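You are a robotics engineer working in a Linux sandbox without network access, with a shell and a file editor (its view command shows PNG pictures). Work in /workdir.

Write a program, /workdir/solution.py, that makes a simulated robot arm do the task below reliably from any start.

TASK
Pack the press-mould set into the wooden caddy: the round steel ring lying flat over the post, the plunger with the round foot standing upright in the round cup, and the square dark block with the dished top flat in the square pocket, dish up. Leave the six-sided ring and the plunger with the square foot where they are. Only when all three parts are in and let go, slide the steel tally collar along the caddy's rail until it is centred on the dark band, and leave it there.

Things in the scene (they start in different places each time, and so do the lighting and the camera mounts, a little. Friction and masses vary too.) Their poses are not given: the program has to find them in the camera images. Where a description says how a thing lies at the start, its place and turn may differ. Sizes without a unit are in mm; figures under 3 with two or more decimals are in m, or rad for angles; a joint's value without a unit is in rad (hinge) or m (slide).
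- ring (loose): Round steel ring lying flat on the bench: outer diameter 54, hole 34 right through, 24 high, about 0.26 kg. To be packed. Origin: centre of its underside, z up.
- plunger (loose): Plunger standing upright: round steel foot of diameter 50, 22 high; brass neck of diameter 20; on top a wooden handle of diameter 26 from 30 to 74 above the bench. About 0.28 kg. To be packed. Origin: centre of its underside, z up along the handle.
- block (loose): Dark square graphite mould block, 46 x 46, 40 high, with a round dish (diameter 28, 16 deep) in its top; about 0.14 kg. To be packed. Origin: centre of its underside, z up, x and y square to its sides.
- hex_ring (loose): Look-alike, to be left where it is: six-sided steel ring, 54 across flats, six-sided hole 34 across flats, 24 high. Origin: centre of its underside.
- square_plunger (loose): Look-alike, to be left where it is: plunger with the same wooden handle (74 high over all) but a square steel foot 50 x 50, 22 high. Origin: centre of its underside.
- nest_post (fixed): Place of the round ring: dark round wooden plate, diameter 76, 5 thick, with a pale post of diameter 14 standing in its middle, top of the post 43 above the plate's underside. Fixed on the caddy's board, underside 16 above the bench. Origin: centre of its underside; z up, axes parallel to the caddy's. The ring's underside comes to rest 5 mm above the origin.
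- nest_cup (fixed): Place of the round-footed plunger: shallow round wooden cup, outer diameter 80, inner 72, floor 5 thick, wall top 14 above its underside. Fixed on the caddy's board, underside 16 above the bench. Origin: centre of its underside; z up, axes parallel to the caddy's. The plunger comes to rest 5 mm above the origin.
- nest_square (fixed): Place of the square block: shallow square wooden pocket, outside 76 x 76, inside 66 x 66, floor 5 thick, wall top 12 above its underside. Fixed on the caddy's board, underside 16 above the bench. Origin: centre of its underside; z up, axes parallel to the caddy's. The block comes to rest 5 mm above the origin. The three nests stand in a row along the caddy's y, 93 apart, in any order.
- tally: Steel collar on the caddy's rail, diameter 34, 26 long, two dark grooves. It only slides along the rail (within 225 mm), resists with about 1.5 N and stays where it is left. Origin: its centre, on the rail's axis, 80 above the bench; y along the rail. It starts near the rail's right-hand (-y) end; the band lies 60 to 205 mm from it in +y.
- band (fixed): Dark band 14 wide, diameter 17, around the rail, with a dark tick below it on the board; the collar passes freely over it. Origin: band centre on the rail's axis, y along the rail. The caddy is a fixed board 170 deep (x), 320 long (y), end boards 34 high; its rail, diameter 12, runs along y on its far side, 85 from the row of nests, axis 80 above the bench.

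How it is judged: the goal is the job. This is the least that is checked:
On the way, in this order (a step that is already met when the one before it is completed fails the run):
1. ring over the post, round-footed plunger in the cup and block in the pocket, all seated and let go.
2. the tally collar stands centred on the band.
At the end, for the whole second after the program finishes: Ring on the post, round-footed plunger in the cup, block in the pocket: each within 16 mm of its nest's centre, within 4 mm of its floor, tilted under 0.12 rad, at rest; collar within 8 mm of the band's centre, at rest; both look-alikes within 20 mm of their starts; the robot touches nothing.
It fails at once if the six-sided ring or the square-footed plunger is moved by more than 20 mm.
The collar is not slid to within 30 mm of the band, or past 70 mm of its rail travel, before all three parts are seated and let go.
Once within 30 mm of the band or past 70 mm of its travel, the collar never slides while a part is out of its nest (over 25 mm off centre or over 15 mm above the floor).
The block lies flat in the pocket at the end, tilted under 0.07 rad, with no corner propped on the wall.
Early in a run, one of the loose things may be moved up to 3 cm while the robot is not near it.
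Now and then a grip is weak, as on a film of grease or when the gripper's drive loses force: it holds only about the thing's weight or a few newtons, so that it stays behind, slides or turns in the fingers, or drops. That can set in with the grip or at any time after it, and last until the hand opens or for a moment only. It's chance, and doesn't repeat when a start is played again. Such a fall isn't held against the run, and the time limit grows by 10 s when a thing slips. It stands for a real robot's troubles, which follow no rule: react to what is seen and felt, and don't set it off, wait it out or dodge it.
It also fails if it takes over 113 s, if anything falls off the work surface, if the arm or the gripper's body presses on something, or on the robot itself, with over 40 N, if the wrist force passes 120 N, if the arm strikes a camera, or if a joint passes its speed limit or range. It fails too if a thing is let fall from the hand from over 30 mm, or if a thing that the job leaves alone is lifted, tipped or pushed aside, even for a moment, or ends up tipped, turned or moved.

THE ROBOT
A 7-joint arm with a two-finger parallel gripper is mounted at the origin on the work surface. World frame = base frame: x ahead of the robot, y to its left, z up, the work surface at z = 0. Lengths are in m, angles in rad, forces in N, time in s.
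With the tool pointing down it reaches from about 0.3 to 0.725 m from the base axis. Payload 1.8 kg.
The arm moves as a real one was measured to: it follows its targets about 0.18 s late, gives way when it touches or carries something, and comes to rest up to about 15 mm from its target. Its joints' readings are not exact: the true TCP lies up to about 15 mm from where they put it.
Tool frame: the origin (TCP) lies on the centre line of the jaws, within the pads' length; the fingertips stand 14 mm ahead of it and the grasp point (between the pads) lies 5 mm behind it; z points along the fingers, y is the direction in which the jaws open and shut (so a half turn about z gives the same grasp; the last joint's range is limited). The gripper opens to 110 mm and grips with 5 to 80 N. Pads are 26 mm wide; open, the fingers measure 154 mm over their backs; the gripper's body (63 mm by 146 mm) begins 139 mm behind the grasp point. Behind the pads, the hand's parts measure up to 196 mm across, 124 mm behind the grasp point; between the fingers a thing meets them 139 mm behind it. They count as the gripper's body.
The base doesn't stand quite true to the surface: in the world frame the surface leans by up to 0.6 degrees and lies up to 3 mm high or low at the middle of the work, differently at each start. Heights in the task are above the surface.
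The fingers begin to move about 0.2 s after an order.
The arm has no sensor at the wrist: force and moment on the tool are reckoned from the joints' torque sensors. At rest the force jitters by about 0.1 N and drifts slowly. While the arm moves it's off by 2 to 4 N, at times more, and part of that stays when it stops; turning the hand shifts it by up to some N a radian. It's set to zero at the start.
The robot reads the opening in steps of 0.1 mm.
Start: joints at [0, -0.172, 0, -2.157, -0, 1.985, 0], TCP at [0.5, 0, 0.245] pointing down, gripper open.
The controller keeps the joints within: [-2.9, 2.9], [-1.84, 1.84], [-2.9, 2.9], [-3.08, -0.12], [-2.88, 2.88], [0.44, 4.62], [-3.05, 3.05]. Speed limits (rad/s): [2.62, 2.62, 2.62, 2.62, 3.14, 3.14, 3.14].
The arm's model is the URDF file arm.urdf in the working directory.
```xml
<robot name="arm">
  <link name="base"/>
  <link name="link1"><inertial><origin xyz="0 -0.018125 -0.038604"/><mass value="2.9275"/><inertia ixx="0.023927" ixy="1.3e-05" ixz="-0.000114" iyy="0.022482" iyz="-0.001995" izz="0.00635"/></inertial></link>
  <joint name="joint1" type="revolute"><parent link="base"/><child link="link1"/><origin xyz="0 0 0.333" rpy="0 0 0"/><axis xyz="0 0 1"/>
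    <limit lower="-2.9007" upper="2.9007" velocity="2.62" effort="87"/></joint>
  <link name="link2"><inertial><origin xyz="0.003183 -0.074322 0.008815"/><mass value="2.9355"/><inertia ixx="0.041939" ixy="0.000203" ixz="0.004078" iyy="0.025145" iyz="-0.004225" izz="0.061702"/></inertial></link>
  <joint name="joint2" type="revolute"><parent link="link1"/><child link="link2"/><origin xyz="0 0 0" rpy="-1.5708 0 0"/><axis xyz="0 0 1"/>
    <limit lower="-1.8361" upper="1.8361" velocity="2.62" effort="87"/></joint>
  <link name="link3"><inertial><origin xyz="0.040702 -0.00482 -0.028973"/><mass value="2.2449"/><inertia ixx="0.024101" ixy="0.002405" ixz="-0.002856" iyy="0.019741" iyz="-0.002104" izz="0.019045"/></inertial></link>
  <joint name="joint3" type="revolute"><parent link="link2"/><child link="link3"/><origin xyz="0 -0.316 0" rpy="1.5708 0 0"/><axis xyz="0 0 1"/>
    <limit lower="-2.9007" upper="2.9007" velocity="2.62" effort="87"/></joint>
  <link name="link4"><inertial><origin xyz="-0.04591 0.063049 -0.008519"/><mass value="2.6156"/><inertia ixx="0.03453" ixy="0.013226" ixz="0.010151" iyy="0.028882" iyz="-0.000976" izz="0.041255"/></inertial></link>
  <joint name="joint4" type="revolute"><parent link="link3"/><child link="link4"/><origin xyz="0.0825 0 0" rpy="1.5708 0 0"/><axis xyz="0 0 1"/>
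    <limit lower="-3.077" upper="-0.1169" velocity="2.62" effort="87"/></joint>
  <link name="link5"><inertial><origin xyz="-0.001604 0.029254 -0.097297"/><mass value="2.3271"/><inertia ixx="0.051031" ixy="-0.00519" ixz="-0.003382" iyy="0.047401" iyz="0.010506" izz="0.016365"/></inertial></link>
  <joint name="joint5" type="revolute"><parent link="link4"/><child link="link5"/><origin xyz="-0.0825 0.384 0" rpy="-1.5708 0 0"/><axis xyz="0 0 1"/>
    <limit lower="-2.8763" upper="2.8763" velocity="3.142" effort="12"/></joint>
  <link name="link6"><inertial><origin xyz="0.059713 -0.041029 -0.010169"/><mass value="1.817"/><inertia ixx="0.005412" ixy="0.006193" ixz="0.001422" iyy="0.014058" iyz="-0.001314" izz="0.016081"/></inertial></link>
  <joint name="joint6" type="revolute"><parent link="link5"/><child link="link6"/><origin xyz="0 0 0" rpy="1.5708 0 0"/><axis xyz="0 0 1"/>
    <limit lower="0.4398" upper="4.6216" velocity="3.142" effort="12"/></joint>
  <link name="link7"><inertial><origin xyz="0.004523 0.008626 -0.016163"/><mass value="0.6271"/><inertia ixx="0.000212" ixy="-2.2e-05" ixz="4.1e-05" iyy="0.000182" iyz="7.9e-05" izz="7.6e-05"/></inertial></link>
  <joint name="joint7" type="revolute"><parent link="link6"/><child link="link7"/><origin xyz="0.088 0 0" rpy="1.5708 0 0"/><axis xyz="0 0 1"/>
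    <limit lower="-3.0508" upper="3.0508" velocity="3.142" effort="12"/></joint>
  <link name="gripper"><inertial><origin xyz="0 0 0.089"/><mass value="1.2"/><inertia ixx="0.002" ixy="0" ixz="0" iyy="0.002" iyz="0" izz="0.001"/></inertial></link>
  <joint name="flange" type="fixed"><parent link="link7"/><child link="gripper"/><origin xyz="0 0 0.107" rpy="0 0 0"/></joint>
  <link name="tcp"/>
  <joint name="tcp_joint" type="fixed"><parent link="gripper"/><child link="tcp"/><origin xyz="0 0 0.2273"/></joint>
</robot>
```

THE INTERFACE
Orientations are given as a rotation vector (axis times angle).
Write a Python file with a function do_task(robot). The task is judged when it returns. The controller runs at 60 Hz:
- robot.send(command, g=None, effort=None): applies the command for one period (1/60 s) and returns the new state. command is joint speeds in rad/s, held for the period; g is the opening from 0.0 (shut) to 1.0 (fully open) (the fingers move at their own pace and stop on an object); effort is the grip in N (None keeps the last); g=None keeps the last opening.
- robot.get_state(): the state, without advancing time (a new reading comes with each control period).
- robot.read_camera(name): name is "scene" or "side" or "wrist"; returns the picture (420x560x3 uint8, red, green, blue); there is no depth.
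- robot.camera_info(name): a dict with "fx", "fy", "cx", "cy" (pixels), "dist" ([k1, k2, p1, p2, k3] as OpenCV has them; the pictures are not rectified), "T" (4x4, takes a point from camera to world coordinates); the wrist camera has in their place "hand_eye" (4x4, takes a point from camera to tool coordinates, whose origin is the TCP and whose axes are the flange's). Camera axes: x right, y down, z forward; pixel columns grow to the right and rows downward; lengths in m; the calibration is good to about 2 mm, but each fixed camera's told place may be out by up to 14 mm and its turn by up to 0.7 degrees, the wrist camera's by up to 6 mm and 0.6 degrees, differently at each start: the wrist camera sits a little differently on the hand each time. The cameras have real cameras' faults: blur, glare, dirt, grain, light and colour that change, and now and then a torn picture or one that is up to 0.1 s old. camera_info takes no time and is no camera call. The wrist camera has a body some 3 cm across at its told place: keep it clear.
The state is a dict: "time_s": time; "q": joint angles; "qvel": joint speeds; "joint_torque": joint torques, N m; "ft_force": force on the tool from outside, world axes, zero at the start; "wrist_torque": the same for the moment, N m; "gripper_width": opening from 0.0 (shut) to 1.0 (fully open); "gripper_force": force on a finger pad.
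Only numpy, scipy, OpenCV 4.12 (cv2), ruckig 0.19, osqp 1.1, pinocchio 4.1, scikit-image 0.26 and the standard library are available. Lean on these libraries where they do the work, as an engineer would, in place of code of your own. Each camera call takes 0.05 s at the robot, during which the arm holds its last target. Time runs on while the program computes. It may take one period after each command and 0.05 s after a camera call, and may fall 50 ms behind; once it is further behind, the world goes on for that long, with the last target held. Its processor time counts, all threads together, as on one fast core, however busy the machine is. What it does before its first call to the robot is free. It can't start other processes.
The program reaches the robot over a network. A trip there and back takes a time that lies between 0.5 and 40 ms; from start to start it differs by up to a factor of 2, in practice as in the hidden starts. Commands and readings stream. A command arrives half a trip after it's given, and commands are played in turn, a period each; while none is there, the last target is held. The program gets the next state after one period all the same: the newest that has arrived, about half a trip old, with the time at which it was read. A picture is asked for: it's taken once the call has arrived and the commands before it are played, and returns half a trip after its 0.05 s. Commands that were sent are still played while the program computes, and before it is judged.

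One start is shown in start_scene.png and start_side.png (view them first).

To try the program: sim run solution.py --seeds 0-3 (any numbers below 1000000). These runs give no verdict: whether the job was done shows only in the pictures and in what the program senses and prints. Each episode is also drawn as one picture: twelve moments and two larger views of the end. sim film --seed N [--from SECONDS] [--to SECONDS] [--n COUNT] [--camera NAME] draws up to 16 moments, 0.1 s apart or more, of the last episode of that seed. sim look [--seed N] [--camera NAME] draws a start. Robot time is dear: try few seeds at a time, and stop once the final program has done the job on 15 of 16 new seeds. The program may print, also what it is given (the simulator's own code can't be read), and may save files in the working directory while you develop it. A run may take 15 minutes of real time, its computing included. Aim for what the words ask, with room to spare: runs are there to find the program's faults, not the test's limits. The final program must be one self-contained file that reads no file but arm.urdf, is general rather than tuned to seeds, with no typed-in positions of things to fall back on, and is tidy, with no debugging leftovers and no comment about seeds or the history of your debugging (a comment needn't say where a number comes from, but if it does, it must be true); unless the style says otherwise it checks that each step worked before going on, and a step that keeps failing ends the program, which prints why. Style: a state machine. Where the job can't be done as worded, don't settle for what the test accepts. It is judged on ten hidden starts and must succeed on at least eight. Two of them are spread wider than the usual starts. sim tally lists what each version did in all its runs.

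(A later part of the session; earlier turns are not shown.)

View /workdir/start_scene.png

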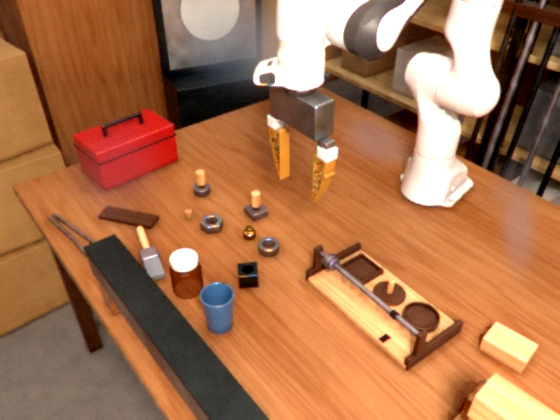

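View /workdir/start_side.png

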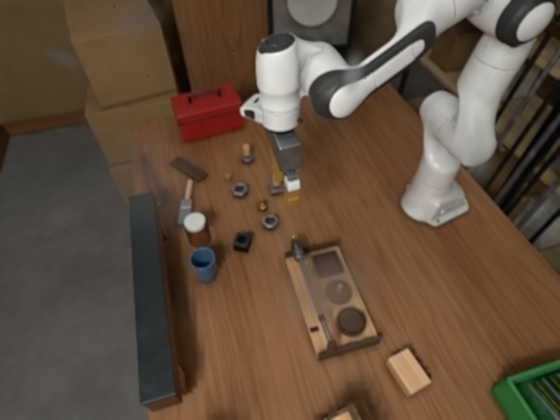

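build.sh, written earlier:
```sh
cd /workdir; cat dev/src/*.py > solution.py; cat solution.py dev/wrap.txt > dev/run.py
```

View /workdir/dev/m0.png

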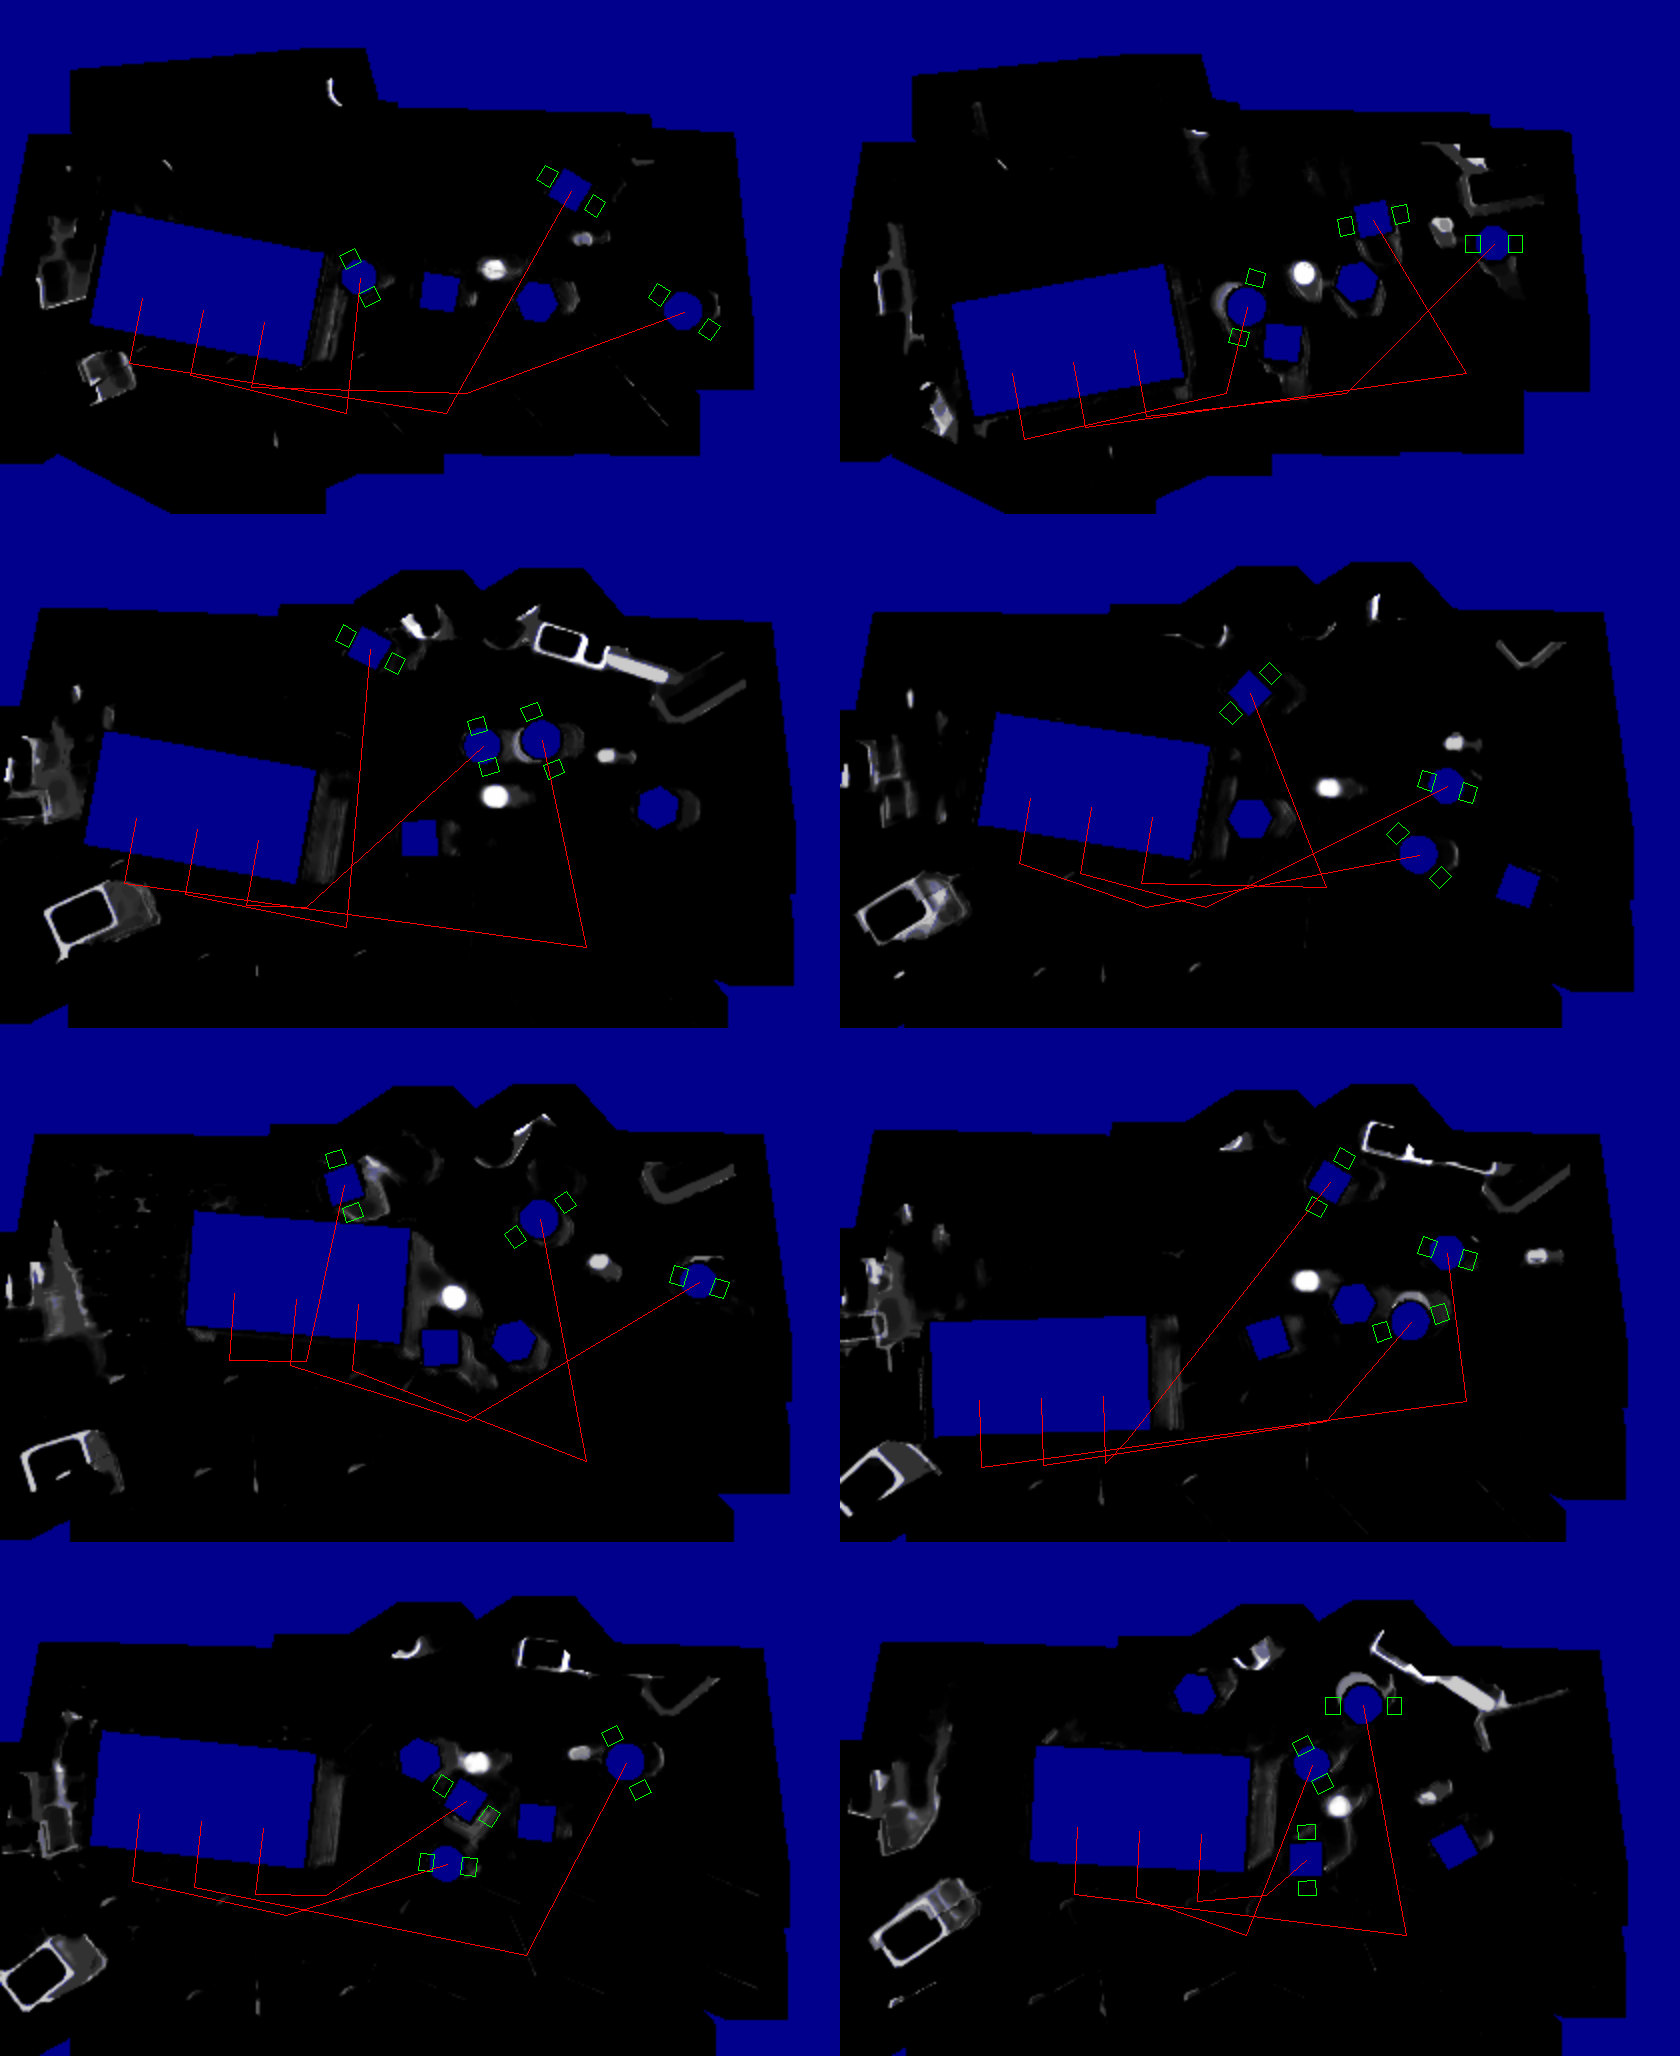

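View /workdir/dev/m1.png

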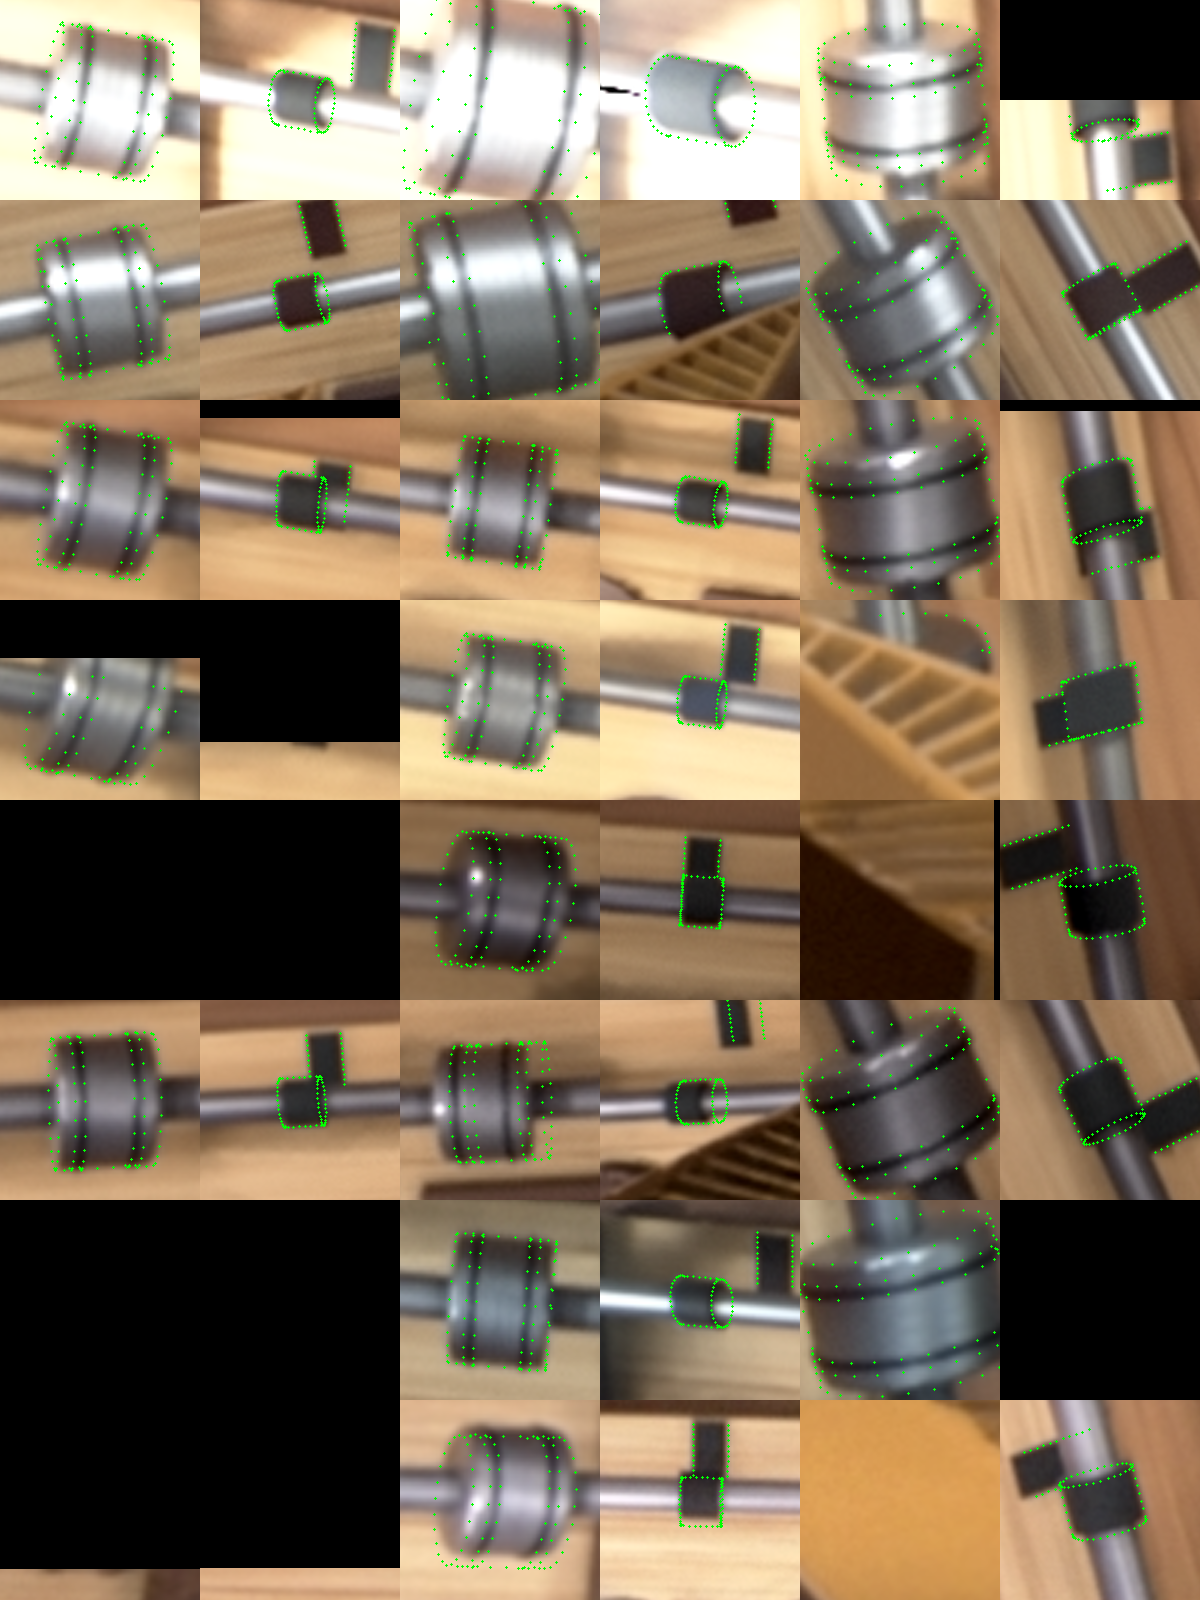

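```bash
cd /workdir; python3 - <<'EOF'
p='dev/src/3_vision.py';s=open(p).read()
s=s.replace("        return enclosed * np.maximum(0.2 + 0.6 * unshaded, np.clip(tinted, 0, 1))","        return np.maximum(enclosed * np.maximum(0.2 + 0.6 * unshaded, np.clip(tinted, 0, 1)), np.clip(tinted - 2, 0, 1))")
open(p,'w').write(s)
p='dev/src/2_shapes.py';s=open(p).read()
s=s.replace("Prism(0, 34, -13, 13, along_y=True)","Prism(0, 32.5, -12.5, 12.5, along_y=True)").replace("(-8.8, -6.2, 6.2, 8.8)","(-8.2, -5.8, 5.8, 8.2)")
open(p,'w').write(s)
p='dev/src/4_world.py';s=open(p).read()
s=s.replace("""        clutter = cv2.blur(self.clutter, (3, 3))
        heights = np.where((clutter > 0.35) | (cv2.dilate(self.odd_weight, np.ones((31, 31))) == 0), CLUTTER_HEIGHT, 0)
""","""        \"\"\"Height of what stands on each cell. Clutter beyond the parts, seen only from one side, is taken to be tall.\"\"\"
        clutter = cv2.blur(self.clutter, (3, 3)) > 0.35
        unseen = cv2.dilate(self.odd_weight, np.ones((31, 31))) == 0
        heights = np.where(clutter | unseen, CLUTTER_HEIGHT, 0)
        heights[clutter & (BENCH.point(np.indices(BENCH.size).T).T[0] > 0.70)] = TALL_CLUTTER_HEIGHT
""")
s=s.replace("INNER_REACH =","TALL_CLUTTER_HEIGHT = 0.10\nINNER_REACH =")
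open(p,'w').write(s)
p='dev/src/5_job.py';s=open(p).read()
s=s.replace("band_match) < 0.4","band_match) < 0.3").replace("score > 0.4:","score > 0.3:").replace("return score > 0.4","return score > 0.3")
open(p,'w').write(s)
EOF
python3 dev/t6.py | grep 'array(\[.*array' | grep -v BAD| cut -c1-110; sh dev/build.sh; sim run dev/run.py --seeds 3-4
```

```text
   [-0.   2.5 -0.4 -2.4 14.8 -9.4 25.4 -0.8 -1.3  0.6] 0.77 [-0.101   0.4953  0.0855  0.5746] [array([0.251 , 
   [ -0.1  -8.8   6.3 -15.8  25.4  -9.3  16.6  -6.3  -1.5 -17.3] 0.53 [-0.0845  0.4229  0.029   0.6135] [array
   [-0.  -0.9 -3.4 -6.6 17.4 -9.2 24.3 -3.  -2.9 -4.6] 0.63 [-0.103   0.4279  0.024   0.4192] [array([0.089 , 
   [ -0.2   8.1   1.9  -3.4  23.3  -8.    9.4   0.8 -15.7  -7.6] 0.6 [-0.084   0.4261  0.064   0.5891] [array(
   [ -0.2  -1.7   1.1 -13.5  22.5  -7.8  10.5  -0.8 -16.   -5.9] 0.66 [-0.089   0.488   0.0245  0.5165] [array
   [ -0.2 -14.2   5.6 -28.6  22.3  -1.   14.8   4.    5.5  -1.4] 0.67 [-0.085   0.3667  0.0305  0.4003] [array
   [ -0.1  13.2   1.6  -7.   23.6  -7.3  21.   -4.7 -14.2 -19.4] 0.6 [-0.101   0.4415  0.081   0.5115] [array(
   [ -0.1   2.6  -1.   -6.9  20.1 -13.6  21.2  -0.5  -1.2  -0.1] 0.75 [-0.101   0.448   0.052   0.5176] [array
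seed 3: ran (73.97 s, 3.99 s of it while the program computed)
  peaks (forces smoothed over 0.04 s; joint_speed as a share of its limit): {'wrist_N': 7.24, 'joint_speed': 0.62}
  printed:
       0.0 s          SURVEY
      14.5 s          views agree to 0.65 px; nests ('block', 'ring', 'plunger'); collar at -86.0 mm (0.56), band at 30.0 mm (0.50)
      14.5 s          CHOOSE_PART
      14.5 s  ring    LOCATE
      16.7 s  ring    grip at [ 0.476 -0.27   0.005  0.5  ], 1.9 mm from the plan, risk 0.46
      16.7 s  ring    GRASP
      19.7 s  ring    gripped 50.7 mm with 40.0 N
      19.7 s  ring    LIFT
      20.5 s  ring    in hand: shifted 3.0 mm, tilt 0.01, match 0.84
      20.5 s  ring    CARRY
      25.8 s  ring    SEAT
      26.1 s  ring    in hand: shifted 0.5 mm, tilt 0.00, match 0.82
      26.1 s  ring    nest [-1.4  1.6 -0.2]
      28.4 s  ring    stands -2.9 mm above the nest's floor
      28.4 s  ring    LET_GO
      28.9 s  ring    CHECK_PART
      30.8 s  ring    ring is at (0.9, 1.8, -3.6) mm in its nest, tilt 0.04, match 0.96
      30.8 s  ring    CHOOSE_PART
      30.8 s  block   LOCATE
      32.6 s  block   grip at [ 0.688 -0.149  0.014 -0.556], 3.9 mm from the plan, risk 0.03
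      32.6 s  block   GRASP
      35.5 s  block   gripped 43.8 mm with 40.4 N
      35.5 s  block   LIFT
      36.4 s  block   in hand: shifted 3.0 mm, tilt 0.01, match 0.85
      36.4 s  block   CARRY
      41.8 s  block   SEAT
      42.3 s  block   in hand: shifted 0.3 mm, tilt 0.01, match 0.81
      42.3 s  block   nest [-1.3  2.7 -1.4]
      44.4 s  block   stands -0.3 mm above the nest's floor
      44.4 s  block   LET_GO
      44.9 s  block   CHECK_PART
      46.7 s  block   block is at (1.4, 3.0, 4.6) mm in its nest, tilt 0.03, match 0.89
      46.7 s  block   CHOOSE_PART
      46.7 s  plunger LOCATE
      48.6 s  plunger grip at [ 0.578 -0.325  0.036 -0.4  ], 2.2 mm from the plan, risk 0.03
      48.6 s  plunger GRASP
      51.5 s  plunger gripped 23.2 mm with 40.0 N
      51.5 s  plunger LIFT
      52.4 s  plunger in hand: shifted 3.2 mm, tilt 0.01, match 0.79
      52.4 s  plunger CARRY
      57.7 s  plunger SEAT
      58.0 s  plunger in hand: shifted 5.7 mm, tilt 0.04, match 0.75
      58.0 s  plunger nest [-1.5  0.9 -0. ]
      60.1 s  plunger stands -0.0 mm above the nest's floor
      60.1 s  plunger LET_GO
      60.6 s  plunger CHECK_PART
      62.1 s  plunger plunger is at (0.6, 1.0, -0.3) mm in its nest, tilt 0.02, match 0.90
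      62.1 s  plunger CHOOSE_PART
      62.1 s          CHECK_SET
      63.2 s          ring is at (1.9, 0.9, -2.1) mm in its nest, tilt 0.03, match 0.95
      63.2 s          block is at (1.2, 0.1, 0.3) mm in its nest, tilt 0.07, match 0.87
      63.2 s          plunger is at (0.7, 1.3, -0.4) mm in its nest, tilt 0.00, match 0.87
      63.2 s          GRIP_COLLAR
      65.0 s          collar is -114.5 mm from the band, match 0.55
      67.3 s          SLIDE_COLLAR
      70.2 s          CHECK_COLLAR
      72.4 s          collar is -0.5 mm from the band, match 0.59
      72.4 s          done: the set is packed and the collar is on the band
    offsets [  0.1  -0.2 -10.8  -7.8  12.5 -10.3  28.1] [ 0.   0.   3.3  1.4 -4.3 -0. ]
    dev/runs/r18528_12686.pkl
seed 4: ran (76.74 s, 4.64 s of it while the program computed)
  peaks (forces smoothed over 0.04 s; joint_speed as a share of its limit): {'wrist_N': 7.38, 'joint_speed': 0.6}
  printed:
       0.0 s          SURVEY
      14.8 s          views agree to 0.64 px; nests ('plunger', 'block', 'ring'); collar at -104.5 mm (0.57), band at 24.0 mm (0.47)
      14.8 s          CHOOSE_PART
      14.8 s  ring    LOCATE
      16.7 s  ring    grip at [ 0.571 -0.198  0.005 -1.2  ], 22.1 mm from the plan, risk 0.08
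      16.7 s  ring    GRASP
      19.6 s  ring    gripped 50.6 mm with 40.0 N
      19.6 s  ring    LIFT
      20.5 s  ring    in hand: shifted 1.9 mm, tilt 0.02, match 0.90
      20.5 s  ring    CARRY
      26.3 s  ring    SEAT
      26.5 s  ring    in hand: shifted 4.6 mm, tilt 0.07, match 0.71
      26.5 s  ring    nest [-2.3  2.4 -1. ]
      29.1 s  ring    stands -5.4 mm above the nest's floor
      29.1 s  ring    LET_GO
      29.6 s  ring    CHECK_PART
      31.2 s  ring    ring is at (0.7, 0.3, -2.3) mm in its nest, tilt 0.05, match 0.96
      31.2 s  ring    CHOOSE_PART
      31.2 s  block   LOCATE
      32.8 s  block   grip at [ 0.715  0.044  0.014 -0.555], 4.4 mm from the plan, risk 0.05
      32.8 s  block   GRASP
      35.8 s  block   gripped 43.8 mm with 40.0 N
      35.8 s  block   LIFT
      36.7 s  block   in hand: shifted 4.0 mm, tilt 0.01, match 0.85
      36.7 s  block   CARRY
      41.6 s  block   SEAT
      41.8 s  block   in hand: shifted 1.2 mm, tilt 0.00, match 0.86
      41.8 s  block   nest [-2.3  0.8  0.2]
      43.9 s  block   stands -1.1 mm above the nest's floor
      43.9 s  block   LET_GO
      44.4 s  block   CHECK_PART
      46.3 s  block   block is at (1.3, -1.2, -0.2) mm in its nest, tilt 0.01, match 0.85
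      46.3 s  block   CHOOSE_PART
      46.3 s  plunger LOCATE
      48.0 s  plunger grip at [ 0.57  -0.125  0.036 -1.1  ], 1.1 mm from the plan, risk 0.03
      48.0 s  plunger GRASP
      50.9 s  plunger gripped 23.2 mm with 40.0 N
      50.9 s  plunger LIFT
      51.8 s  plunger in hand: shifted 2.9 mm, tilt 0.04, match 0.76
      51.8 s  plunger CARRY
      56.8 s  plunger SEAT
      56.9 s  plunger in hand: shifted 1.8 mm, tilt 0.02, match 0.76
      56.9 s  plunger nest [-0.9  3.1  1.1]
      59.3 s  plunger stands -1.4 mm above the nest's floor
      59.3 s  plunger LET_GO
      59.8 s  plunger CHECK_PART
      61.5 s  plunger plunger is at (3.1, -0.1, -2.7) mm in its nest, tilt 0.05, match 0.86
      61.5 s  plunger CHOOSE_PART
      61.5 s          CHECK_SET
      62.6 s          ring is at (1.7, 0.7, -1.7) mm in its nest, tilt 0.02, match 0.94
      62.6 s          block is at (-3.7, 4.1, 4.7) mm in its nest, tilt 0.15, match 0.82
      62.6 s          plunger is at (2.1, -1.5, -2.8) mm in its nest, tilt 0.03, match 0.82
      62.6 s          not seated: block
      62.6 s          CHOOSE_PART
      62.6 s  block   LOCATE
      63.4 s  block   CHECK_PART
      64.1 s  block   block is at (-1.6, -1.0, 2.4) mm in its nest, tilt 0.02, match 0.85
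      64.1 s  block   CHOOSE_PART
      64.1 s          CHECK_SET
      65.0 s          ring is at (0.9, 0.7, -3.2) mm in its nest, tilt 0.03, match 0.94
      65.0 s          block is at (1.2, -1.1, -0.8) mm in its nest, tilt 0.02, match 0.79
      65.0 s          plunger is at (2.3, -0.8, -1.8) mm in its nest, tilt 0.02, match 0.83
      65.0 s          GRIP_COLLAR
      67.0 s          collar is -127.0 mm from the band, match 0.52
      69.9 s          SLIDE_COLLAR
      73.0 s          CHECK_COLLAR
      75.2 s          collar is 0.0 mm from the band, match 0.56
      75.2 s          done: the set is packed and the collar is on the band
    offsets [-0.  16.7 -7.7 -0.8 13.4 -7.3 29.5] [  0.    0.   -8.7   4.  -27.2   0. ]
    dev/runs/r18533_12687.pkl
seed 3 drawn, picture: /workdir/pics/film_10_3.png
seed 4 drawn, picture: /workdir/pics/film_10_4.png
2 run
```

View /workdir/pics/film_10_4.png

```bash
cd /workdir; cat > dev/show.py <<'EOF'
exec(open('dev/lib.py').read())
sys.path.insert(0,'dev'); from plot import plot
R=pickle.load(open(sys.argv[1],'rb')); t0,t1=(float(x) for x in sys.argv[2:4])
cam=Camera(R['info']); cam.hand_eye=R['he']; k=Kinematics(); k.offsets,k.base=R['off'],R['base']; w=World(); w.__dict__.update(R['world'])
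ims=[]
for s in R['shots']:
    if t0<=s['t']<=t1:
        v=View(cam,s['pic'],s['q'],k.tool(s['q']),s['w']); it=[(w.caddy_shape,w.caddy)] if w.order else []
        if s['held'] is not None: it.append((SHAPES[s['name']],v.tool@s['held']))
        else: it+=[(SHAPES[n],p) for n,p in s['things'].items()]
        im=draw(v,it,1); cv2.putText(im,'%.1f'%s['t'],(5,410),0,.8,(255,255,255),2); ims.append(im)
tile(ims,3,'dev/m0.png')
log=[l for l in R['log'] if t0<=l[2]['time_s']<=t1]
t=np.array([l[2]['time_s'] for l in log]);g=np.array([l[0] for l in log]);p=np.array([l[1] for l in log]);e=p-np.roll(g,3,0);e[:3]=0
plot(t,[('xy',g[:,:2].T),('z',[g[:,2],p[:,2]]),('e',e[:,:3].T),('F',np.array([l[2]['ft_force'] for l in log]).T),('w',[[l[2]['gripper_width']*.11 for l in log]]),('gf',[[l[2]['gripper_force'] for l in log]])],'dev/p.png')
EOF
python3 dev/show.py dev/runs/r18533_12687.pkl 14 80
```

View /workdir/dev/m0.png

View /workdir/dev/p.png

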